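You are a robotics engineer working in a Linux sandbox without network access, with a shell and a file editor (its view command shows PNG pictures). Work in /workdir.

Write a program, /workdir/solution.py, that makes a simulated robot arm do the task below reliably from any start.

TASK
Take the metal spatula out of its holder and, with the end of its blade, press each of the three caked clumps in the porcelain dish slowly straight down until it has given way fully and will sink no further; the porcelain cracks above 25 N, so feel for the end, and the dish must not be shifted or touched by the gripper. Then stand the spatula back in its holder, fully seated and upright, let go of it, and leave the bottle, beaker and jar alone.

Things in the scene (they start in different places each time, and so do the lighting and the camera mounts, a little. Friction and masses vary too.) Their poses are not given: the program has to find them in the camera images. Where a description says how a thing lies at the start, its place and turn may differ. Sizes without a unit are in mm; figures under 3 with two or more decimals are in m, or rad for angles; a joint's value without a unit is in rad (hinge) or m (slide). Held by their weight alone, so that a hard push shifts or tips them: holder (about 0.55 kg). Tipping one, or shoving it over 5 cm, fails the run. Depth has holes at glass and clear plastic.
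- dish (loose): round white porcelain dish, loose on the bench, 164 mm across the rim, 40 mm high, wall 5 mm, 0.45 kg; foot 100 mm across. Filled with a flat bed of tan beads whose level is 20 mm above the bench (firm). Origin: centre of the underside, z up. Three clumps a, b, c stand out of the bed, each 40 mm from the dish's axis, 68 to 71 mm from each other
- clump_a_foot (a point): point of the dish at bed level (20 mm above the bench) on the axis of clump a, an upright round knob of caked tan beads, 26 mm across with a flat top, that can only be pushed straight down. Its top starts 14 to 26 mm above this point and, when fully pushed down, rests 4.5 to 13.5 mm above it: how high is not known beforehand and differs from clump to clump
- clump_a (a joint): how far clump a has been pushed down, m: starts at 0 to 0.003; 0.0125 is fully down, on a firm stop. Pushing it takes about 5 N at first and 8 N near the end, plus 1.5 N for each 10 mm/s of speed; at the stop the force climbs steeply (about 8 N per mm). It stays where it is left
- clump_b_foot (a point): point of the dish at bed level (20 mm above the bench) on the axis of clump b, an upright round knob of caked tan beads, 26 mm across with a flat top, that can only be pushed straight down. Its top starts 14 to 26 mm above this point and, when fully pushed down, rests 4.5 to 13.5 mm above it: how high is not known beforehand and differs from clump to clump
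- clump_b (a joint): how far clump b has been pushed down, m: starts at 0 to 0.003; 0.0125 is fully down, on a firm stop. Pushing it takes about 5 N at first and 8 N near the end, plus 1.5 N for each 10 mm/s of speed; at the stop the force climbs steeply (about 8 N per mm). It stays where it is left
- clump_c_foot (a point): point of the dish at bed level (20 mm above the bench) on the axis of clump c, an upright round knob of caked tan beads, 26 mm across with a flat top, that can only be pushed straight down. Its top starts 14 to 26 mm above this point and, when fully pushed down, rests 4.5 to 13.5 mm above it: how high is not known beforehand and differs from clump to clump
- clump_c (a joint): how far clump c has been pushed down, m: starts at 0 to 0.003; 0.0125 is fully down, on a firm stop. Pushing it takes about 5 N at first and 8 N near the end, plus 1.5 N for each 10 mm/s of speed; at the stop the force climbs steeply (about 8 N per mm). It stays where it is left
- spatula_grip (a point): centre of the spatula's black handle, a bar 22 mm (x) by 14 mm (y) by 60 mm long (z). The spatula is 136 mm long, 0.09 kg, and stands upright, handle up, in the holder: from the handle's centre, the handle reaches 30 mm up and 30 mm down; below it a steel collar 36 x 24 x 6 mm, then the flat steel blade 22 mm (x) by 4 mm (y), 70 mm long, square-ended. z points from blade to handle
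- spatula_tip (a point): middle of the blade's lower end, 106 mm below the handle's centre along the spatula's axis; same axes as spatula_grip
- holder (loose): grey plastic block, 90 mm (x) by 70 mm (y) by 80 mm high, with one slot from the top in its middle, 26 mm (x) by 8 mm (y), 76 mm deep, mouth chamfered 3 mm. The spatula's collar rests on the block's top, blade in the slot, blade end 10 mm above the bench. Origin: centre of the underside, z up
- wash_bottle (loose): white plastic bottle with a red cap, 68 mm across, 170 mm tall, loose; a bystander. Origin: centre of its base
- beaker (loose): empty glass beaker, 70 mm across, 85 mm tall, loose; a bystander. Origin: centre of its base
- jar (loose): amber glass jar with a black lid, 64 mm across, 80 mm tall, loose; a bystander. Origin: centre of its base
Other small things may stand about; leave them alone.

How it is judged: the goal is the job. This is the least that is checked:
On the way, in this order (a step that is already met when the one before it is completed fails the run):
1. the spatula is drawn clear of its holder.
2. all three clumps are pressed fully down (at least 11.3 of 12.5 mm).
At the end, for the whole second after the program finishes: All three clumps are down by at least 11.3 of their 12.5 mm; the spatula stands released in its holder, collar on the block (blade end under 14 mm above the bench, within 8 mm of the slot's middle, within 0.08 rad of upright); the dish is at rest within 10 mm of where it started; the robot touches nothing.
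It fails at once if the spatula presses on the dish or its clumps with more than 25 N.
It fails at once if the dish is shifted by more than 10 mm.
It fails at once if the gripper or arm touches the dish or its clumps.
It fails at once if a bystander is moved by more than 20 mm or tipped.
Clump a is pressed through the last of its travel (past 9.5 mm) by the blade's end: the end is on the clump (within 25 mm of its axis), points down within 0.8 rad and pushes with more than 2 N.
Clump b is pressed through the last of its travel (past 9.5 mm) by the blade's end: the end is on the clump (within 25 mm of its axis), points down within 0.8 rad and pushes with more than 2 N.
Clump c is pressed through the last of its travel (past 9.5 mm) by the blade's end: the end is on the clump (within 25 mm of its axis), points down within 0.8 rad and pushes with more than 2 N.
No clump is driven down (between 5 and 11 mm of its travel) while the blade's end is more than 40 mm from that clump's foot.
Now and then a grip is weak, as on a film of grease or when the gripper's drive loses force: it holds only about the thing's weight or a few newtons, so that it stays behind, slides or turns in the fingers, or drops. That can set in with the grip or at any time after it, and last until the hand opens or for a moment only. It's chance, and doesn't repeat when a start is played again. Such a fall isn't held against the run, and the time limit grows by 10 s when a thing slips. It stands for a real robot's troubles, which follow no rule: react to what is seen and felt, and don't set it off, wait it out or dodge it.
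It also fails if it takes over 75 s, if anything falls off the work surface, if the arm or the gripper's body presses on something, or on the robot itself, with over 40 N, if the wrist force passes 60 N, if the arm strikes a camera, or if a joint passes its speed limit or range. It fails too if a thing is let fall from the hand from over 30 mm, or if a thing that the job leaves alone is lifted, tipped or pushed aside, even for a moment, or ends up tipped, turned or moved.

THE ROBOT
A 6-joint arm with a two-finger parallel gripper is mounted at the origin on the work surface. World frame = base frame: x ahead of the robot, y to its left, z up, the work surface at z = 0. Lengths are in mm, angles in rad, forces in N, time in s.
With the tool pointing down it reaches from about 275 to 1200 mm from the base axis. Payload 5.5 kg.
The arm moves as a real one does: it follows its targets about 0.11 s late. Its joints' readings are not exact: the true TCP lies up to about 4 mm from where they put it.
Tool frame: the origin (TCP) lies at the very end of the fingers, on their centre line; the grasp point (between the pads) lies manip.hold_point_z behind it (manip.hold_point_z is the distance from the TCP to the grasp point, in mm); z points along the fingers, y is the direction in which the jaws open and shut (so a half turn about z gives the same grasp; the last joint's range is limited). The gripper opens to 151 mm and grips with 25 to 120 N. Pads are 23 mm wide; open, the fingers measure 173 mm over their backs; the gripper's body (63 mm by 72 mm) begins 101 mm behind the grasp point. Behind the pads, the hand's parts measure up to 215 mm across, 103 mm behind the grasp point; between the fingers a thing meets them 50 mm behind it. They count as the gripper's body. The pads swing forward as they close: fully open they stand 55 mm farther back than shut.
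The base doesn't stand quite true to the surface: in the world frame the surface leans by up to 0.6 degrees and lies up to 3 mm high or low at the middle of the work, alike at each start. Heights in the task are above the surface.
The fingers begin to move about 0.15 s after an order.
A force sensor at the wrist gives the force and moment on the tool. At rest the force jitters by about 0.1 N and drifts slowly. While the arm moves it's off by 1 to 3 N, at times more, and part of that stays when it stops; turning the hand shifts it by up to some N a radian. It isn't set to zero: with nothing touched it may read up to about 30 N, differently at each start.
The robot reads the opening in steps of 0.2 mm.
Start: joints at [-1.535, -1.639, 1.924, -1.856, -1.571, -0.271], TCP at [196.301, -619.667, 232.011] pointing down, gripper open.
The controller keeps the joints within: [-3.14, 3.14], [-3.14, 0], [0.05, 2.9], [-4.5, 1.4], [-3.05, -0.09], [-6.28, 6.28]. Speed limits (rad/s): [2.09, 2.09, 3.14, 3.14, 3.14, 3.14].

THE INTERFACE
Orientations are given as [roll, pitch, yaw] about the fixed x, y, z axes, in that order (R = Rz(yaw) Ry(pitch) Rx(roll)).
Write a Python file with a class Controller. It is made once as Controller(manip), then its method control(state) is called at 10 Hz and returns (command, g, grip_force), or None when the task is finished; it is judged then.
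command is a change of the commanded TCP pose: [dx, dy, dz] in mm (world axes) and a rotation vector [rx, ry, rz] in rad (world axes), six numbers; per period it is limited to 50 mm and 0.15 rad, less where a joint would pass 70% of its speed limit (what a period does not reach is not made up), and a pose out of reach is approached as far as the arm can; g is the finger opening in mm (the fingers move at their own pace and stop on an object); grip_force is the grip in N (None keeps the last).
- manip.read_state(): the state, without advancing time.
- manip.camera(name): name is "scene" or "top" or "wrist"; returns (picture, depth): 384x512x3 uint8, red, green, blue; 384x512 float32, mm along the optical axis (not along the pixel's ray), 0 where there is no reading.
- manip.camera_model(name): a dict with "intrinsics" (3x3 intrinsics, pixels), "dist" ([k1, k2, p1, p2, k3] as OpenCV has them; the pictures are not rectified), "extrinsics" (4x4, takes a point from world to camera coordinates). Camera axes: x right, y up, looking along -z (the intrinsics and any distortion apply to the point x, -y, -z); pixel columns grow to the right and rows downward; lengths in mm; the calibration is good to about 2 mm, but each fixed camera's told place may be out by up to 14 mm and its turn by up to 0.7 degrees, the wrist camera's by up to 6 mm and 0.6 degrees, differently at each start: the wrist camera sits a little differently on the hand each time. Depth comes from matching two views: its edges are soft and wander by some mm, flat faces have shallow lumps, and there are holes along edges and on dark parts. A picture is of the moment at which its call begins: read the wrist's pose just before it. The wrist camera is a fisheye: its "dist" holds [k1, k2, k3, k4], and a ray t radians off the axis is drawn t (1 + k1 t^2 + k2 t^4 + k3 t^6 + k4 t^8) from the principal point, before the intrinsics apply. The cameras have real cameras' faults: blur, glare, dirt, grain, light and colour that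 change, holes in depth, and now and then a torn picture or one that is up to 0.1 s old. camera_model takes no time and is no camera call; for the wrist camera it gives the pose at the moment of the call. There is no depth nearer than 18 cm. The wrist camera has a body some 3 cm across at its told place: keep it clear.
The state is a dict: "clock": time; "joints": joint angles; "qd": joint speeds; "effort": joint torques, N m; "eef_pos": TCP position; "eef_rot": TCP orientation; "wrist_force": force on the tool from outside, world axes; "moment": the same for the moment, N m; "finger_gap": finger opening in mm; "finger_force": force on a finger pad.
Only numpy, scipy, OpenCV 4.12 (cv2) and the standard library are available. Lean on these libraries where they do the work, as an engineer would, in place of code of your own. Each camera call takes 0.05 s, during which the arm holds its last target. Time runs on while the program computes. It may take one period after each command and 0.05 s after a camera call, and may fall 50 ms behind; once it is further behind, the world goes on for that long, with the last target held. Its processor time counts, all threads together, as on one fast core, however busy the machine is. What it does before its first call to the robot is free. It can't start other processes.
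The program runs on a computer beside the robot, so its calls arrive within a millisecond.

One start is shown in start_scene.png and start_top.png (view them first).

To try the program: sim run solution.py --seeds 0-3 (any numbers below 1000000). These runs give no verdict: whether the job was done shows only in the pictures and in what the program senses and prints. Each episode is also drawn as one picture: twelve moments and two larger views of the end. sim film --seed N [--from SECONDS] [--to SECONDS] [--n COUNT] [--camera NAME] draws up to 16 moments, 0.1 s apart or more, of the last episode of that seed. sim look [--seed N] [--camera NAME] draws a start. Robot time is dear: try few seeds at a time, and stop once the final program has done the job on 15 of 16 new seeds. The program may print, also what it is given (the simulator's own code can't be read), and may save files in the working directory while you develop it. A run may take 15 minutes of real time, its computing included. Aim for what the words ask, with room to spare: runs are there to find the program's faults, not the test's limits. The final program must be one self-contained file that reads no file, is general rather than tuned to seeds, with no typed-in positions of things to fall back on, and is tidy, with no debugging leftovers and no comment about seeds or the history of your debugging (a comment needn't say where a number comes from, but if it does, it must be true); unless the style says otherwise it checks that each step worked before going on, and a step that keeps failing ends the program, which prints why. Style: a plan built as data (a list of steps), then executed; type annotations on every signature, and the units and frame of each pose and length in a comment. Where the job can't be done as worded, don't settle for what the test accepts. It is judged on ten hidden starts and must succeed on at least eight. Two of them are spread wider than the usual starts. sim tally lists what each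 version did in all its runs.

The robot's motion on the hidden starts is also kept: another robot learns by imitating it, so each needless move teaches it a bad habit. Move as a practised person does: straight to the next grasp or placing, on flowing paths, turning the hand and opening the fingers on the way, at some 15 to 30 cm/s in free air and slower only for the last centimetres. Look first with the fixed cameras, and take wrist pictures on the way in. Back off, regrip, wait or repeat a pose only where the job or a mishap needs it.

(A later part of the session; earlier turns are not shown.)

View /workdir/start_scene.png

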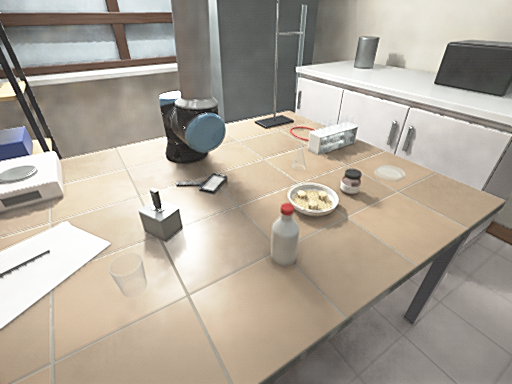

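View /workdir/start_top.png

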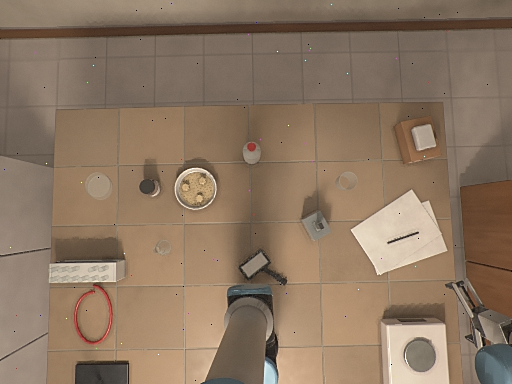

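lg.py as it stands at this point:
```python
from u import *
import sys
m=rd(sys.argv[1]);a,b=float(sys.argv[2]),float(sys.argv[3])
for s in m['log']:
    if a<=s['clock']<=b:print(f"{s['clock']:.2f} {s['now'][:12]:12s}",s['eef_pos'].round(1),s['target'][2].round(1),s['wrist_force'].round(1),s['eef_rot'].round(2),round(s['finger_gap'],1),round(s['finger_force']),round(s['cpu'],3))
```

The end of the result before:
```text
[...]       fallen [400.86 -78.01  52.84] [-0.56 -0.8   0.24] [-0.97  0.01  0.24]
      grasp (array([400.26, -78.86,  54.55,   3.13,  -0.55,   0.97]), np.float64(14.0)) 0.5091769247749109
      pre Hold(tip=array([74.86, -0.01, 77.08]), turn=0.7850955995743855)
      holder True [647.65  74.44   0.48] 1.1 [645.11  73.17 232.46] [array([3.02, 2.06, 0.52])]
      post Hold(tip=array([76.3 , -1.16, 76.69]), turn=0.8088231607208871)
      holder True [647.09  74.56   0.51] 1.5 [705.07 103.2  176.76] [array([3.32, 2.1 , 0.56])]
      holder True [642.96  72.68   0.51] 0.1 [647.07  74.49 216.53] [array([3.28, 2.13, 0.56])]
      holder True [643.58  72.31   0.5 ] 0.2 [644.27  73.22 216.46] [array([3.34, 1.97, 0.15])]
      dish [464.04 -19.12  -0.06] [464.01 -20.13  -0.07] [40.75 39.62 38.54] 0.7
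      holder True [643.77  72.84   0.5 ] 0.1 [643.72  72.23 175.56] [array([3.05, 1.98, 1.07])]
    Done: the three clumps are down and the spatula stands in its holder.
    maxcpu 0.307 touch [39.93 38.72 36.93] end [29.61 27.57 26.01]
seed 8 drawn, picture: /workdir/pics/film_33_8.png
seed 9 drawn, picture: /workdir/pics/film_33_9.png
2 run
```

View /workdir/pics/film_33_9.png

```bash
cd /workdir; python3 lg.py 0ce2 12.6 25.5;  python3 lg.py 597b 25 30
```

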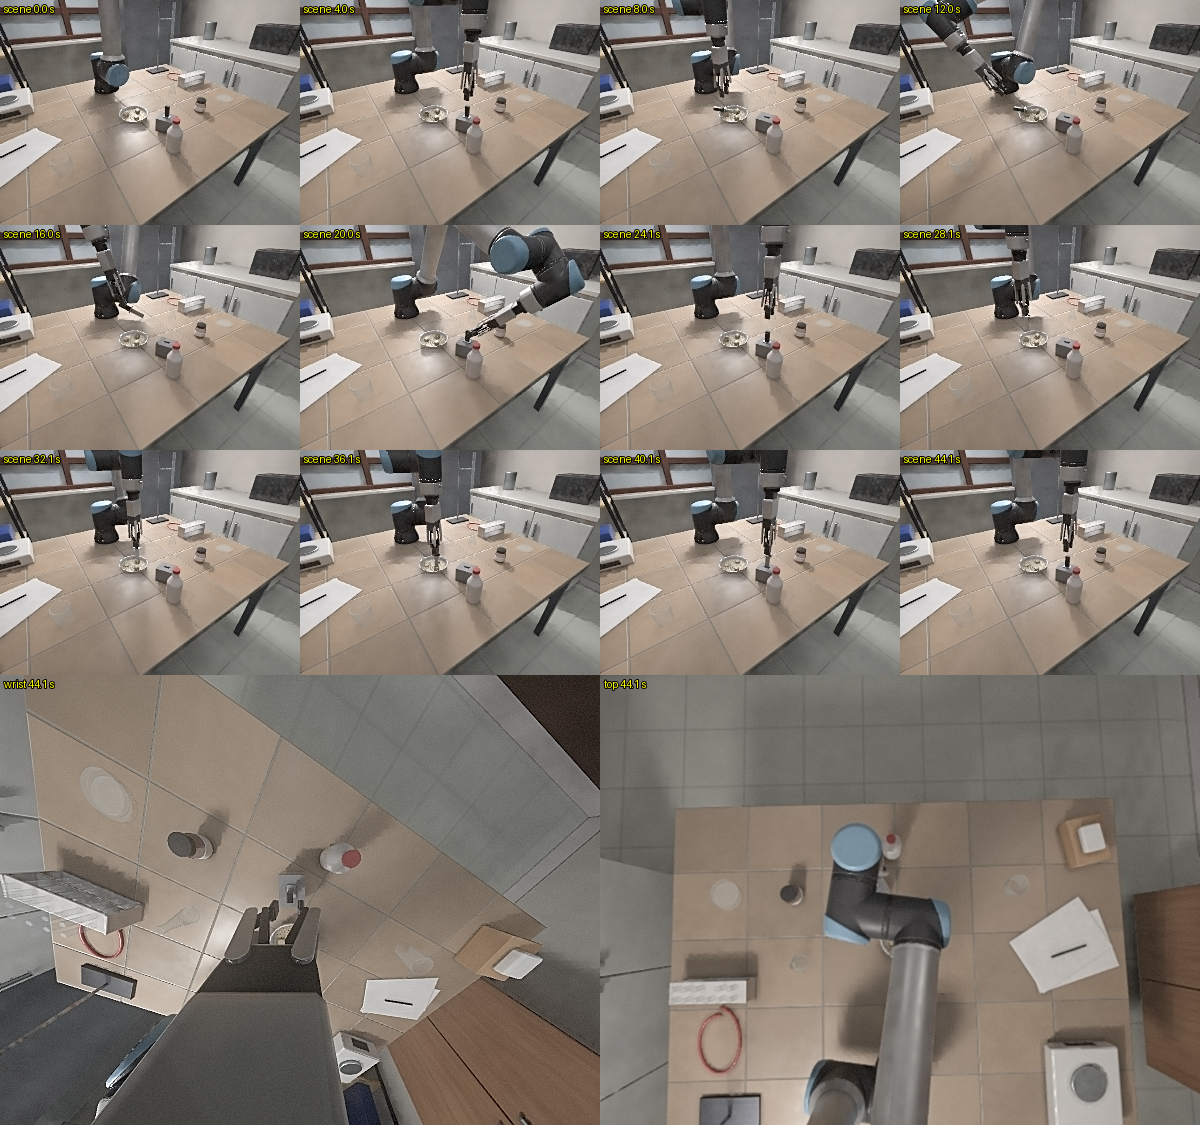

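```text
12.67 pick the spa [ 429.  -193.6  163. ] 152.4 [ 0.9 -0.3  0.6] [-3.14 -0.39  0.84] 31.1 0 0.001
12.77 pick the spa [ 429.6 -193.3  160.2] 137.6 [ 1.1 -0.3  1.5] [-3.14 -0.4   0.84] 31.1 0 0.0
12.87 pick the spa [ 431.  -192.1  151.9] 120.4 [ 0.9 -0.2  1.2] [-3.14 -0.42  0.84] 31.1 0 0.0
12.97 pick the spa [ 433.2 -190.   138.2] 105.6 [ 2.2 -0.1  0.9] [-3.13 -0.45  0.84] 31.1 0 0.0
13.07 pick the spa [ 435.7 -187.4  122. ] 97.0 [ 1.  -0.6 -0.2] [-3.12 -0.49  0.84] 31.1 0 0.0
13.17 pick the spa [ 437.9 -185.   107.7] 94.7 [ 0.7 -0.4 -1.3] [-3.12 -0.53  0.83] 31.1 0 0.0
13.27 pick the spa [ 439.2 -183.5   98.8] 94.7 [ 0.2 -0.9 -2. ] [-3.11 -0.55  0.83] 31.1 0 0.001
13.37 pick the spa [ 439.8 -183.    95.3] 94.7 [ 1.  -0.6 -0.5] [-3.11 -0.56  0.83] 31.1 0 0.0
13.47 pick the spa [ 440.  -183.    94.7] 94.7 [ 1.2 -0.4 -0.1] [-3.11 -0.56  0.83] 31.1 0 0.0
13.57 pick the spa [ 440.1 -183.    94.6] 90.4 [ 0.9 -0.2 -0. ] [-3.11 -0.56  0.83] 31.1 0 0.0
13.67 pick the spa [ 440.5 -182.8   94. ] 82.0 [ 0.8 -0.7  0.7] [-3.11 -0.56  0.83] 31.1 0 0.0
13.77 pick the spa [ 442.1 -181.    90. ] 73.5 [ 0.  -1.5  1.5] [-3.11 -0.56  0.83] 31.1 0 0.0
13.87 pick the spa [ 445.1 -177.3   82.5] 65.1 [ 0.5 -1.   0. ] [-3.11 -0.56  0.83] 31.1 0 0.0
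13.97 pick the spa [ 448.3 -173.1   74.2] 56.6 [ 0.6 -0.4 -0.4] [-3.11 -0.56  0.83] 31.1 0 0.0
14.07 pick the spa [ 451.7 -169.    65.7] 51.8 [-0.4 -0.3  0.3] [-3.11 -0.56  0.83] 31.1 0 0.0
14.17 pick the spa [ 454.7 -165.    57.8] 50.6 [ 0.9  0.  -0.5] [-3.11 -0.56  0.83] 31.1 0 0.0
14.27 pick the spa [ 456.6 -162.4   52.8] 49.4 [ 0.7  0.2 -0.9] [-3.11 -0.56  0.83] 31.1 0 0.0
14.37 pick the spa [ 457.5 -161.4   50.7] 48.1 [ 1.2 -0.4 -0. ] [-3.11 -0.56  0.83] 31.1 0 0.0
14.47 pick the spa [ 458.1 -160.9   49.5] 46.9 [ 1.  -0.3  0.1] [-3.11 -0.56  0.83] 31.1 0 0.0
14.57 pick the spa [ 458.6 -160.3   48.2] 45.7 [ 0.9 -0.5 -0.2] [-3.11 -0.56  0.83] 31.1 0 0.0
14.67 pick the spa [ 459.1 -159.7   47.1] 44.5 [ 0.9 -0.3 -0.2] [-3.11 -0.56  0.83] 31.1 0 0.0
14.77 pick the spa [ 459.6 -159.1   45.8] 43.9 [ 0.5 -0.4 -0.2] [-3.11 -0.56  0.83] 31.1 0 0.0
14.87 pick the spa [ 460.  -158.6   44.7] 43.9 [ 0.7 -0.6 -0.1] [-3.11 -0.56  0.83] 31.1 0 0.0
14.97 pick the spa [ 460.2 -158.2   44.1] 43.9 [ 0.7 -0.2 -0.1] [-3.11 -0.56  0.83] 31.1 0 0.0
15.07 pick the spa [ 460.3 -158.2   43.9] 43.9 [ 0.7 -0.5 -0.2] [-3.11 -0.56  0.83] 31.1 0 0.0
15.17 pick the spa [ 460.3 -158.2   43.9] 43.9 [ 0.7 -0.2 -0.1] [-3.11 -0.56  0.83] 24.6 0 0.0
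15.27 pick the spa [ 460.5 -158.2   44. ] 43.9 [1.4 0.6 3.1] [-3.11 -0.56  0.83] 19.1 42 0.0
15.37 turn it upri [ 460.5 -158.2   44. ] 46.0 [1.5 0.5 3.2] [-3.11 -0.56  0.83] 19.1 42 0.003
15.47 turn it upri [ 460.4 -158.1   44.4] 54.4 [ 1.1 -0.2 -0.7] [-3.11 -0.56  0.83] 19.1 41 0.0
15.57 turn it upri [ 460.2 -157.9   46.9] 71.2 [ 1.  -0.5 -2.3] [-3.11 -0.56  0.83] 19.1 41 0.0
15.67 turn it upri [ 460.  -157.8   55. ] 94.2 [ 1.   0.3 -5.6] [-3.11 -0.56  0.83] 19.1 41 0.0
15.77 turn it upri [ 460.1 -157.9   70.8] 119.3 [ 1.1 -0.3 -3.1] [-3.11 -0.56  0.83] 19.1 41 0.0
15.87 turn it upri [ 460.3 -158.2   92.6] 144.5 [ 1.2 -0.7 -2.2] [-3.11 -0.56  0.83] 19.1 41 0.0
15.97 turn it upri [ 460.4 -158.5  117.2] 169.6 [ 1.6 -1.5 -2. ] [-3.11 -0.56  0.83] 19.1 41 0.0
16.07 turn it upri [ 460.4 -158.5  142.3] 194.7 [-0.5 -0.6 -2.7] [-3.11 -0.56  0.83] 19.1 41 0.0
16.17 turn it upri [ 460.4 -158.6  167.4] 217.8 [ 1.  -0.5 -1.6] [-3.11 -0.56  0.83] 19.1 41 0.0
16.27 turn it upri [ 460.5 -158.5  192.3] 234.6 [ 1.4 -0.3 -0. ] [-3.11 -0.56  0.83] 19.1 41 0.0
16.37 turn it upri [ 460.6 -158.4  214.8] 242.9 [ 0.3 -1.1  0.2] [-3.11 -0.56  0.83] 19.1 41 0.0
16.47 turn it upri [ 461.3 -156.9  231.5] 245.0 [ 0.1 -1.5 -0.4] [-3.11 -0.55  0.83] 19.1 41 0.0
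16.57 turn it upri [ 463.6 -152.1  240.7] 245.0 [ 0.3 -2.   0.2] [-3.11 -0.52  0.84] 19.1 41 0.0
16.67 turn it upri [ 468.  -142.9  243.7] 245.0 [-0.3 -2.4 -0.1] [-3.11 -0.47  0.85] 19.1 41 0.001
16.77 turn it upri [ 474.1 -130.4  244.2] 245.0 [ 0.9 -1.2 -0.9] [-3.11 -0.4   0.87] 19.1 41 0.001
16.87 turn it upri [ 481.1 -116.4  244.3] 245.0 [ 1.1  0.2 -1.6] [-3.11 -0.31  0.89] 19.1 41 0.0
16.97 turn it upri [ 488.4 -102.2  244.4] 245.0 [ 1.  -0.3  0.1] [-3.11 -0.23  0.91] 19.1 41 0.0
17.07 turn it upri [495.7 -88.1 244.5] 245.0 [ 0.7 -0.  -0.2] [-3.12 -0.15  0.93] 19.1 41 0.0
17.17 turn it upri [503.1 -73.9 244.6] 245.0 [ 1.5  0.1 -2.2] [-3.12 -0.06  0.95] 19.1 41 0.001
17.27 turn it upri [510.5 -59.7 244.6] 245.0 [ 1.7 -1.4 -2.2] [-3.12  0.02  0.97] 19.1 41 0.0
17.37 turn it upri [517.8 -45.5 244.7] 245.0 [ 1.3 -1.6 -1.3] [-3.12  0.1   0.99] 19.1 41 0.0
17.47 turn it upri [525.2 -31.3 244.7] 245.0 [ 1.5 -1.1 -1.4] [-3.13  0.19  1.  ] 19.1 41 0.0
17.57 turn it upri [532.6 -17.1 244.7] 245.0 [ 0.5 -0.2 -0.6] [-3.13  0.27  1.02] 19.1 41 0.0
17.67 turn it upri [540.   -2.9 244.8] 245.0 [ 1.6 -1.5 -0.5] [-3.13  0.36  1.04] 19.1 41 0.0
17.77 turn it upri [547.4  11.3 244.9] 245.0 [ 2.1 -0.4 -0.3] [-3.13  0.44  1.06] 19.1 41 0.0
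17.87 turn it upri [554.8  25.6 244.9] 245.0 [ 0.   0.8 -0.7] [-3.13  0.53  1.08] 19.1 41 0.0
17.97 turn it upri [562.1  39.7 244.9] 245.0 [ 1.5 -0.6 -0.5] [-3.14  0.61  1.1 ] 19.1 41 0.001
18.07 turn it upri [568.7  52.5 244.8] 245.0 [ 1.   0.4 -0.8] [-3.14  0.68  1.12] 19.1 41 0.001
18.17 turn it upri [573.7  62.2 244.6] 245.0 [ 2.1 -0.1 -1.5] [-3.14  0.74  1.13] 19.1 41 0.0
18.27 turn it upri [576.5  67.7 244.6] 245.0 [ 1.7  1.3 -1.6] [-3.14  0.77  1.14] 19.1 41 0.001
18.37 turn it upri [577.6  69.6 244.6] 245.0 [ 1.1  0.1 -0.9] [-3.14  0.78  1.14] 19.1 41 0.0
18.47 turn it upri [577.8  70.  244.8] 245.0 [ 1.  -0.7 -0.9] [-3.14  0.78  1.14] 19.1 41 0.0
18.57 turn it upri [577.9  69.9 244.9] 245.0 [ 1.2 -0.7 -0.6] [-3.14  0.79  1.14] 19.1 41 0.0
18.67 turn it upri [577.9  69.9 245. ] 245.0 [ 1.3 -0.6 -0.9] [-3.14  0.79  1.14] 19.1 41 0.056
18.82 turn it upri [578.2  69.9 245. ] 245.0 [ 0.9 -0.8 -0.9] [-3.14  0.79  1.14] 19.1 41 0.001
18.92 seat it      [579.8  69.6 245. ] 240.5 [ 0.8 -0.8 -0.2] [-3.14  0.79  1.15] 19.1 41 0.003
19.02 seat it      [582.6  69.2 244.3] 231.4 [ 0.9 -0.2 -0. ] [3.14 0.8  1.16] 19.1 41 0.0
19.12 seat it      [584.3  69.  240. ] 222.3 [ 1.  -0.4  0.2] [3.14 0.8  1.16] 19.1 41 0.0
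19.22 seat it      [584.6  69.  232. ] 213.3 [ 0.9 -0.7 -0.5] [3.14 0.8  1.16] 19.1 41 0.0
19.32 seat it      [584.7  68.9 223. ] 206.7 [ 1.5 -0.9 -1. ] [-3.14  0.81  1.16] 19.1 41 0.0
19.42 seat it      [584.6  68.9 214.3] 204.7 [ 0.9 -1.1 -0.9] [-3.14  0.81  1.16] 19.1 41 0.0
19.52 seat it      [584.4  68.9 207.9] 202.7 [ 1.2 -0.8 -1.6] [-3.14  0.81  1.17] 19.1 41 0.0
19.62 seat it      [584.5  68.9 204.9] 200.7 [ 1.  -0.5 -0.7] [-3.14  0.81  1.17] 19.1 41 0.0
19.72 seat it      [584.6  68.9 202.8] 198.7 [ 1.3 -0.3 -0.5] [-3.14  0.81  1.16] 19.1 41 0.0
19.82 seat it      [585.1  68.7 201.6] 202.6 [ 0.1  1.2 21.1] [3.14 0.81 1.16] 19.1 43 0.0
19.92 line up with [585.4  68.6 201.5] 205.5 [-0.9  1.5 19.7] [3.14 0.81 1.16] 19.1 43 0.0
20.02 line up with [584.8  68.9 202.7] 214.2 [ 0.9 -0.1 -1. ] [3.14 0.81 1.16] 19.1 41 0.0
20.12 line up with [584.4  68.9 206.1] 225.7 [ 0.8 -1.  -2.4] [-3.14  0.81  1.17] 19.1 41 0.0
20.22 line up with [584.5  68.9 213.9] 237.2 [ 0.8 -0.1 -2.2] [-3.14  0.81  1.17] 19.1 41 0.0
20.32 line up with [584.6  68.9 224.7] 245.9 [ 0.6  0.3 -1.4] [-3.14  0.81  1.17] 19.1 41 0.0
20.42 line up with [584.7  68.9 235.8] 248.7 [ 1. -1. -1.] [3.14 0.81 1.16] 19.1 41 0.0
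20.52 line up with [584.8  68.9 244.1] 248.7 [ 0.9 -0.7  0.6] [3.14 0.81 1.16] 19.1 41 0.0
20.62 line up with [584.8  69.  247.9] 248.7 [ 1.2 -0.4 -0.3] [3.14 0.81 1.16] 19.1 41 0.0
20.72 line up with [584.7  68.9 248.6] 248.7 [ 0.7 -0.6 -0.7] [3.14 0.81 1.16] 19.1 41 0.0
20.82 line up with [584.6  68.9 248.7] 248.7 [ 1.  -0.4 -0.6] [3.14 0.81 1.16] 19.1 41 0.055
20.97 line up with [584.4  68.9 248.6] 248.7 [ 1.  -0.2 -0.9] [-3.14  0.81  1.16] 19.1 41 0.0
21.07 seat it      [583.7  69.1 248.7] 243.7 [ 1.  -0.6 -1.2] [-3.14  0.81  1.16] 19.1 41 0.0
21.17 seat it      [582.6  69.5 247.9] 233.8 [ 1.4 -0.5  0.3] [3.14 0.81 1.15] 19.1 41 0.0
21.27 seat it      [581.9  69.7 243.2] 223.8 [ 1.2  0.1 -0.1] [3.14 0.81 1.15] 19.1 41 0.0
21.37 seat it      [581.7  69.8 234.4] 213.8 [ 0.9 -0.2 -0.6] [3.14 0.81 1.15] 19.1 41 0.0
21.47 seat it      [581.5  69.7 224.5] 206.8 [ 0.9  0.4 -0.4] [3.14 0.81 1.15] 19.1 41 0.0
21.57 seat it      [581.4  69.8 214.9] 204.8 [ 0.6 -0.3 -0.7] [-3.14  0.81  1.15] 19.1 41 0.001
21.67 seat it      [581.3  69.8 208.1] 202.8 [ 0.9 -0.2 -1.3] [-3.14  0.81  1.15] 19.1 41 0.0
21.77 seat it      [581.3  69.7 204.9] 200.8 [ 1.2 -0.4 -0.4] [-3.14  0.81  1.15] 19.1 41 0.001
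21.87 seat it      [581.4  69.8 202.8] 198.8 [ 1.2 -0.7 -0.7] [-3.14  0.81  1.15] 19.1 41 0.0
21.97 seat it      [581.9  69.5 201.7] 202.7 [-0.2  1.8 22.2] [3.14 0.81 1.15] 19.1 43 0.0
22.07 line up with [582.3  69.5 201.6] 205.6 [-0.7  2.  20.4] [3.14 0.81 1.15] 19.1 43 0.0
22.17 line up with [581.6  69.8 202.8] 214.2 [ 0.9 -0.8 -1.6] [3.14 0.81 1.15] 19.1 41 0.0
22.27 line up with [581.3  69.8 206.2] 225.7 [ 0.6 -0.1 -1.6] [-3.14  0.81  1.15] 19.1 41 0.0
22.37 line up with [581.3  69.7 214. ] 237.2 [ 0.5  0.2 -1.6] [-3.14  0.81  1.15] 19.1 41 0.0
22.47 line up with [581.4  69.8 224.8] 245.9 [ 0.5 -0.5 -0.1] [-3.14  0.81  1.15] 19.1 41 0.0
22.57 line up with [581.5  69.8 235.8] 248.8 [ 0.9 -0.4  0.1] [3.14 0.81 1.15] 19.1 41 0.0
22.67 line up with [581.6  69.8 244.1] 248.8 [ 1.1 -0.5  0.9] [3.14 0.81 1.15] 19.1 41 0.0
22.77 line up with [581.6  69.8 247.9] 248.8 [ 1.4 -0.2 -0.4] [3.14 0.81 1.15] 19.1 41 0.0
22.87 line up with [581.5  69.8 248.6] 248.8 [ 1.  -0.2 -1.1] [3.14 0.81 1.15] 19.1 41 0.0
22.97 line up with [581.5  69.8 248.7] 248.8 [ 1.3 -0.5 -0.9] [-3.14  0.81  1.15] 19.1 41 0.064
23.12 line up with [581.6  69.9 248.7] 248.8 [ 1.2 -0.2 -1.2] [-3.14  0.81  1.15] 19.1 41 0.0
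23.22 seat it      [582.5  70.4 248.7] 244.7 [ 1.2 -0.5 -0.8] [-3.14  0.8   1.15] 19.1 41 0.002
23.32 seat it      [584.1  71.3 248.1] 236.6 [ 1.8 -0.6  0.2] [3.14 0.8  1.15] 19.1 41 0.001
23.42 seat it      [585.2  71.9 244.3] 228.6 [ 1.5 -0.6 -0. ] [3.14 0.8  1.15] 19.1 41 0.0
23.52 seat it      [585.4  72.  237.1] 220.5 [ 1.1 -0.7 -0.6] [3.14 0.8  1.15] 19.1 41 0.0
23.62 seat it      [585.3  72.1 229.1] 212.4 [ 1.4 -0.2 -0.4] [-3.14  0.8   1.15] 19.1 41 0.0
23.72 seat it      [585.3  72.  221. ] 206.4 [ 1.  -0.3 -0.8] [-3.14  0.8   1.15] 19.1 41 0.0
23.82 seat it      [585.3  72.  213.3] 204.4 [ 1.1  0.1 -0.7] [-3.14  0.8   1.15] 19.1 41 0.0
23.92 seat it      [585.2  72.  207.5] 202.4 [ 1.1  0.1 -1. ] [-3.14  0.8   1.15] 19.1 41 0.0
24.02 seat it      [585.2  72.  204.5] 200.4 [ 1.5 -0.2 -0.7] [-3.14  0.8   1.15] 19.1 41 0.001
24.12 seat it      [585.3  72.  202.5] 198.4 [ 1.  -0.3 -0.9] [-3.14  0.8   1.15] 19.1 41 0.0
24.22 seat it      [585.3  72.  200.4] 196.4 [ 0.9 -0.4 -0.7] [-3.14  0.8   1.15] 19.1 41 0.0
24.32 seat it      [585.3  72.  198.5] 190.4 [ 1.3 -0.4 -0.6] [-3.14  0.8   1.15] 19.1 41 0.0
24.42 seat it      [585.4  72.  195.8] 180.4 [ 0.9 -0.4 -0. ] [3.14 0.8  1.15] 19.1 41 0.0
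24.52 seat it      [585.5  72.  190.1] 169.4 [ 1.1 -0.5  0.8] [3.14 0.8  1.15] 19.1 41 0.0
24.62 seat it      [585.5  72.  180.9] 158.4 [ 1.3 -0.2  0.3] [3.14 0.8  1.15] 19.1 41 0.0
24.72 seat it      [585.4  72.1 170.2] 148.4 [ 1.7 -0.8 -0.4] [3.14 0.8  1.15] 19.1 41 0.0
24.82 seat it      [585.4  72.  159.3] 142.4 [ 1.1  0.1 -0.8] [-3.14  0.8   1.15] 19.1 41 0.0
24.92 seat it      [585.2  72.  149.7] 138.8 [ 1.2 -0.5 -1.1] [-3.14  0.8   1.15] 19.1 41 0.0
25.02 seat it      [585.2  72.  143.2] 136.6 [ 0.9 -0.1 -0.7] [-3.14  0.8   1.15] 19.1 41 0.0
25.12 seat it      [585.1  72.  139.2] 135.3 [ 0.9 -0.6 -1.1] [-3.14  0.8   1.15] 19.1 41 0.0
25.22 seat it      [585.2  71.9 136.9] 134.5 [ 1.2 -1.1 -0.8] [-3.14  0.8   1.15] 19.1 41 0.0
25.32 seat it      [585.2  71.9 135.4] 133.7 [ 0.6 -1.5 -0.3] [-3.14  0.8   1.15] 19.1 41 0.001
25.42 seat it      [585.2  71.9 134.5] 132.9 [ 0.6 -1.4 -0.3] [-3.14  0.8   1.15] 19.1 41 0.001
25.03 reach for th [ 561.8 -131.6  203.4] 178.0 [3.5 0.9 4.3] [ 3.14 -0.   -0.15] 36.1 0 0.0
25.13 reach for th [ 561.6 -131.5  191.5] 165.4 [ 2.7 -0.3  3.9] [ 3.14 -0.   -0.15] 36.1 0 0.0
25.23 reach for th [ 561.6 -131.5  179. ] 152.8 [2.9 0.6 4.2] [ 3.14 -0.   -0.15] 36.1 0 0.0
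25.33 reach for th [ 561.6 -131.4  166.3] 140.2 [3.3 0.4 3.4] [-3.14  0.   -0.15] 36.1 0 0.0
25.43 reach for th [ 561.6 -131.4  153.8] 127.6 [3.2 0.1 3.6] [ 3.14 -0.   -0.15] 36.1 0 0.0
25.53 reach for th [ 561.6 -131.5  141.2] 115.0 [2.4 0.8 3. ] [ 3.14  0.   -0.15] 36.1 0 0.0
25.63 reach for th [ 561.5 -131.5  128.5] 102.4 [2.9 0.6 4.2] [ 3.14  0.   -0.15] 36.1 0 0.0
25.73 reach for th [ 561.6 -131.4  116. ] 92.9 [ 2.1 -0.1  4.4] [ 3.14 -0.   -0.15] 36.1 0 0.0
25.83 reach for th [ 561.5 -131.4  103.9] 89.8 [ 2.4 -0.4  3.5] [-3.14  0.   -0.15] 36.1 0 0.0
25.93 grip the han [ 561.3 -131.3   94.7] 89.8 [2.  0.2 3.1] [-3.14  0.   -0.15] 36.1 0 0.0
26.03 grip the han [ 561.2 -131.3   90.6] 89.8 [2.9 0.1 3.2] [-3.14  0.   -0.15] 36.1 0 0.0
26.13 grip the han [ 561.4 -131.4   89.8] 89.8 [2.3 0.3 3.7] [-3.14  0.   -0.15] 29.6 0 0.001
26.23 grip the han [ 561.4 -131.4   89.7] 89.8 [ 1.  -1.5 11.1] [ 3.14  0.   -0.15] 13.9 6 0.0
26.33 grip the han [ 561.9 -131.7   90.3] 89.8 [2.3 0.4 9.8] [ 3.14 -0.   -0.15] 11.2 80 0.0
26.43 draw the spa [ 562.  -131.7   90.3] 94.2 [ 2.6 -1.   7.5] [ 3.14 -0.   -0.15] 11.2 80 0.0
26.53 seat it      [ 561.5 -131.5   90.7] 102.2 [2.3 0.4 2. ] [ 3.14 -0.   -0.15] 13.4 17 0.001
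26.63 seat it      [ 561.3 -131.3   94.4] 103.5 [ 2.9 -0.2  2.4] [-3.14  0.   -0.15] 13.9 2 0.0
26.73 seat it      [ 561.6 -131.5  100.6] 98.6 [2.4 0.5 4.6] [ 3.14 -0.   -0.15] 13.9 2 0.0
26.83 seat it      [ 561.8 -131.5  102.4] 95.7 [2.8 0.8 4.8] [ 3.14 -0.   -0.15] 13.9 2 0.0
26.93 seat it      [ 561.6 -131.5   99.2] 93.9 [2.  0.1 3.8] [ 3.14 -0.   -0.15] 13.9 2 0.0
27.03 seat it      [ 561.5 -131.4   96.2] 92.9 [ 2.4 -0.1  3.8] [ 3.14  0.   -0.15] 13.9 2 0.0
27.13 seat it      [ 561.4 -131.4   94.2] 92.1 [2.7 0.  3.9] [ 3.14  0.   -0.15] 13.9 2 0.0
27.23 seat it      [ 561.5 -131.4   93. ] 91.3 [2.6 0.1 4. ] [ 3.14  0.   -0.15] 13.9 2 0.0
27.33 seat it      [ 561.5 -131.4   92.1] 90.5 [2.8 0.2 3.7] [ 3.14  0.   -0.15] 13.9 2 0.0
27.43 seat it      [ 561.5 -131.4   91.3] 89.7 [2.4 0.4 3.7] [ 3.14  0.   -0.15] 13.9 2 0.0
27.53 seat it      [ 561.5 -131.4   90.5] 88.9 [2.6 0.3 4. ] [ 3.14  0.   -0.15] 13.9 2 0.0
27.63 seat it      [ 561.5 -131.4   89.7] 88.1 [2.5 0.1 4. ] [ 3.14 -0.   -0.15] 13.9 2 0.0
27.73 seat it      [ 561.5 -131.4   88.9] 87.3 [ 2.4 -0.   3.8] [ 3.14 -0.   -0.15] 13.9 2 0.0
27.83 seat it      [ 561.5 -131.4   88.1] 86.5 [2.5 0.1 3.9] [ 3.14 -0.   -0.15] 13.9 2 0.0
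27.93 seat it      [ 561.5 -131.4   87.3] 85.7 [2.3 0.  4.2] [ 3.14  0.   -0.15] 13.9 2 0.0
28.03 seat it      [ 561.5 -131.4   86.5] 84.9 [2.5 0.2 3.9] [ 3.14  0.   -0.15] 13.9 2 0.0
28.13 seat it      [ 561.5 -131.5   85.7] 84.1 [2.4 0.1 4. ] [ 3.14  0.   -0.15] 13.9 2 0.0
28.23 seat it      [ 561.5 -131.4   84.9] 83.3 [ 2.1 -0.   3.9] [ 3.14 -0.   -0.15] 13.9 2 0.0
28.33 seat it      [ 561.5 -131.4   84.1] 82.5 [1.7 0.4 6.5] [ 3.14  0.   -0.15] 13.9 4 0.0
28.43 grip afresh  [ 562.1 -131.6   83.9] 84.2 [ 2.4  1.1 14.3] [ 3.14 -0.   -0.15] 14.6 6 0.044
28.58 grip afresh  [ 562.4 -132.    83.9] 84.2 [ 3.  -0.2 11.9] [ 3.14 -0.   -0.15] 15.3 4 0.0
28.68 grip afresh  [ 561.7 -131.6   84.1] 84.2 [2.3 0.3 3.8] [ 3.14 -0.   -0.15] 21.5 0 0.0
28.78 grip afresh  [ 561.5 -131.4   84.2] 85.8 [2.3 0.2 3.7] [ 3.14 -0.   -0.15] 35.6 0 0.001
28.88 grip afresh  [ 561.4 -131.4   84.4] 89.0 [ 2.6 -0.1  3.3] [-3.14  0.   -0.15] 36.1 0 0.0
28.98 grip afresh  [ 561.4 -131.4   85.9] 90.7 [2.7 0.5 3.3] [-3.14  0.   -0.15] 36.1 0 0.0
29.08 grip afresh  [ 561.5 -131.4   88.5] 90.7 [2.5 0.2 3.7] [ 3.14  0.   -0.15] 36.1 0 0.0
29.18 grip afresh  [ 561.5 -131.5   90.2] 90.7 [2.7 0.4 3.9] [ 3.14 -0.   -0.15] 36.1 0 0.0
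29.28 grip afresh  [ 561.5 -131.4   90.6] 90.7 [ 2.6 -0.   3.4] [ 3.14 -0.   -0.15] 29.6 0 0.0
29.38 grip afresh  [ 561.5 -131.4   90.6] 90.7 [1.7 2.1 9.4] [ 3.14  0.   -0.15] 13.9 5 0.0
29.48 grip afresh  [ 561.9 -131.7   91.1] 90.7 [2.5 0.6 9.6] [ 3.14 -0.   -0.15] 11.2 80 0.0
29.58 draw the spa [ 562.  -131.7   91.2] 95.1 [2.5 0.6 9.6] [ 3.14 -0.   -0.15] 11.2 80 0.003
29.68 draw the spa [ 561.6 -131.5   91.5] 108.3 [ 2.2 -0.1  2. ] [ 3.14 -0.   -0.15] 11.2 80 0.0
29.78 draw the spa [ 561.3 -131.3   96.1] 125.9 [ 4.  -0.3  0.8] [-3.14  0.   -0.15] 11.2 80 0.0
29.88 draw the spa [ 561.3 -131.3  107.9] 143.5 [ 3.2 -0.8  1.9] [-3.14  0.   -0.15] 11.2 80 0.0
29.98 draw the spa [ 561.4 -131.4  124.4] 161.1 [ 1.9 -0.7  2.9] [-3.14  0.   -0.15] 11.2 80 0.0
```

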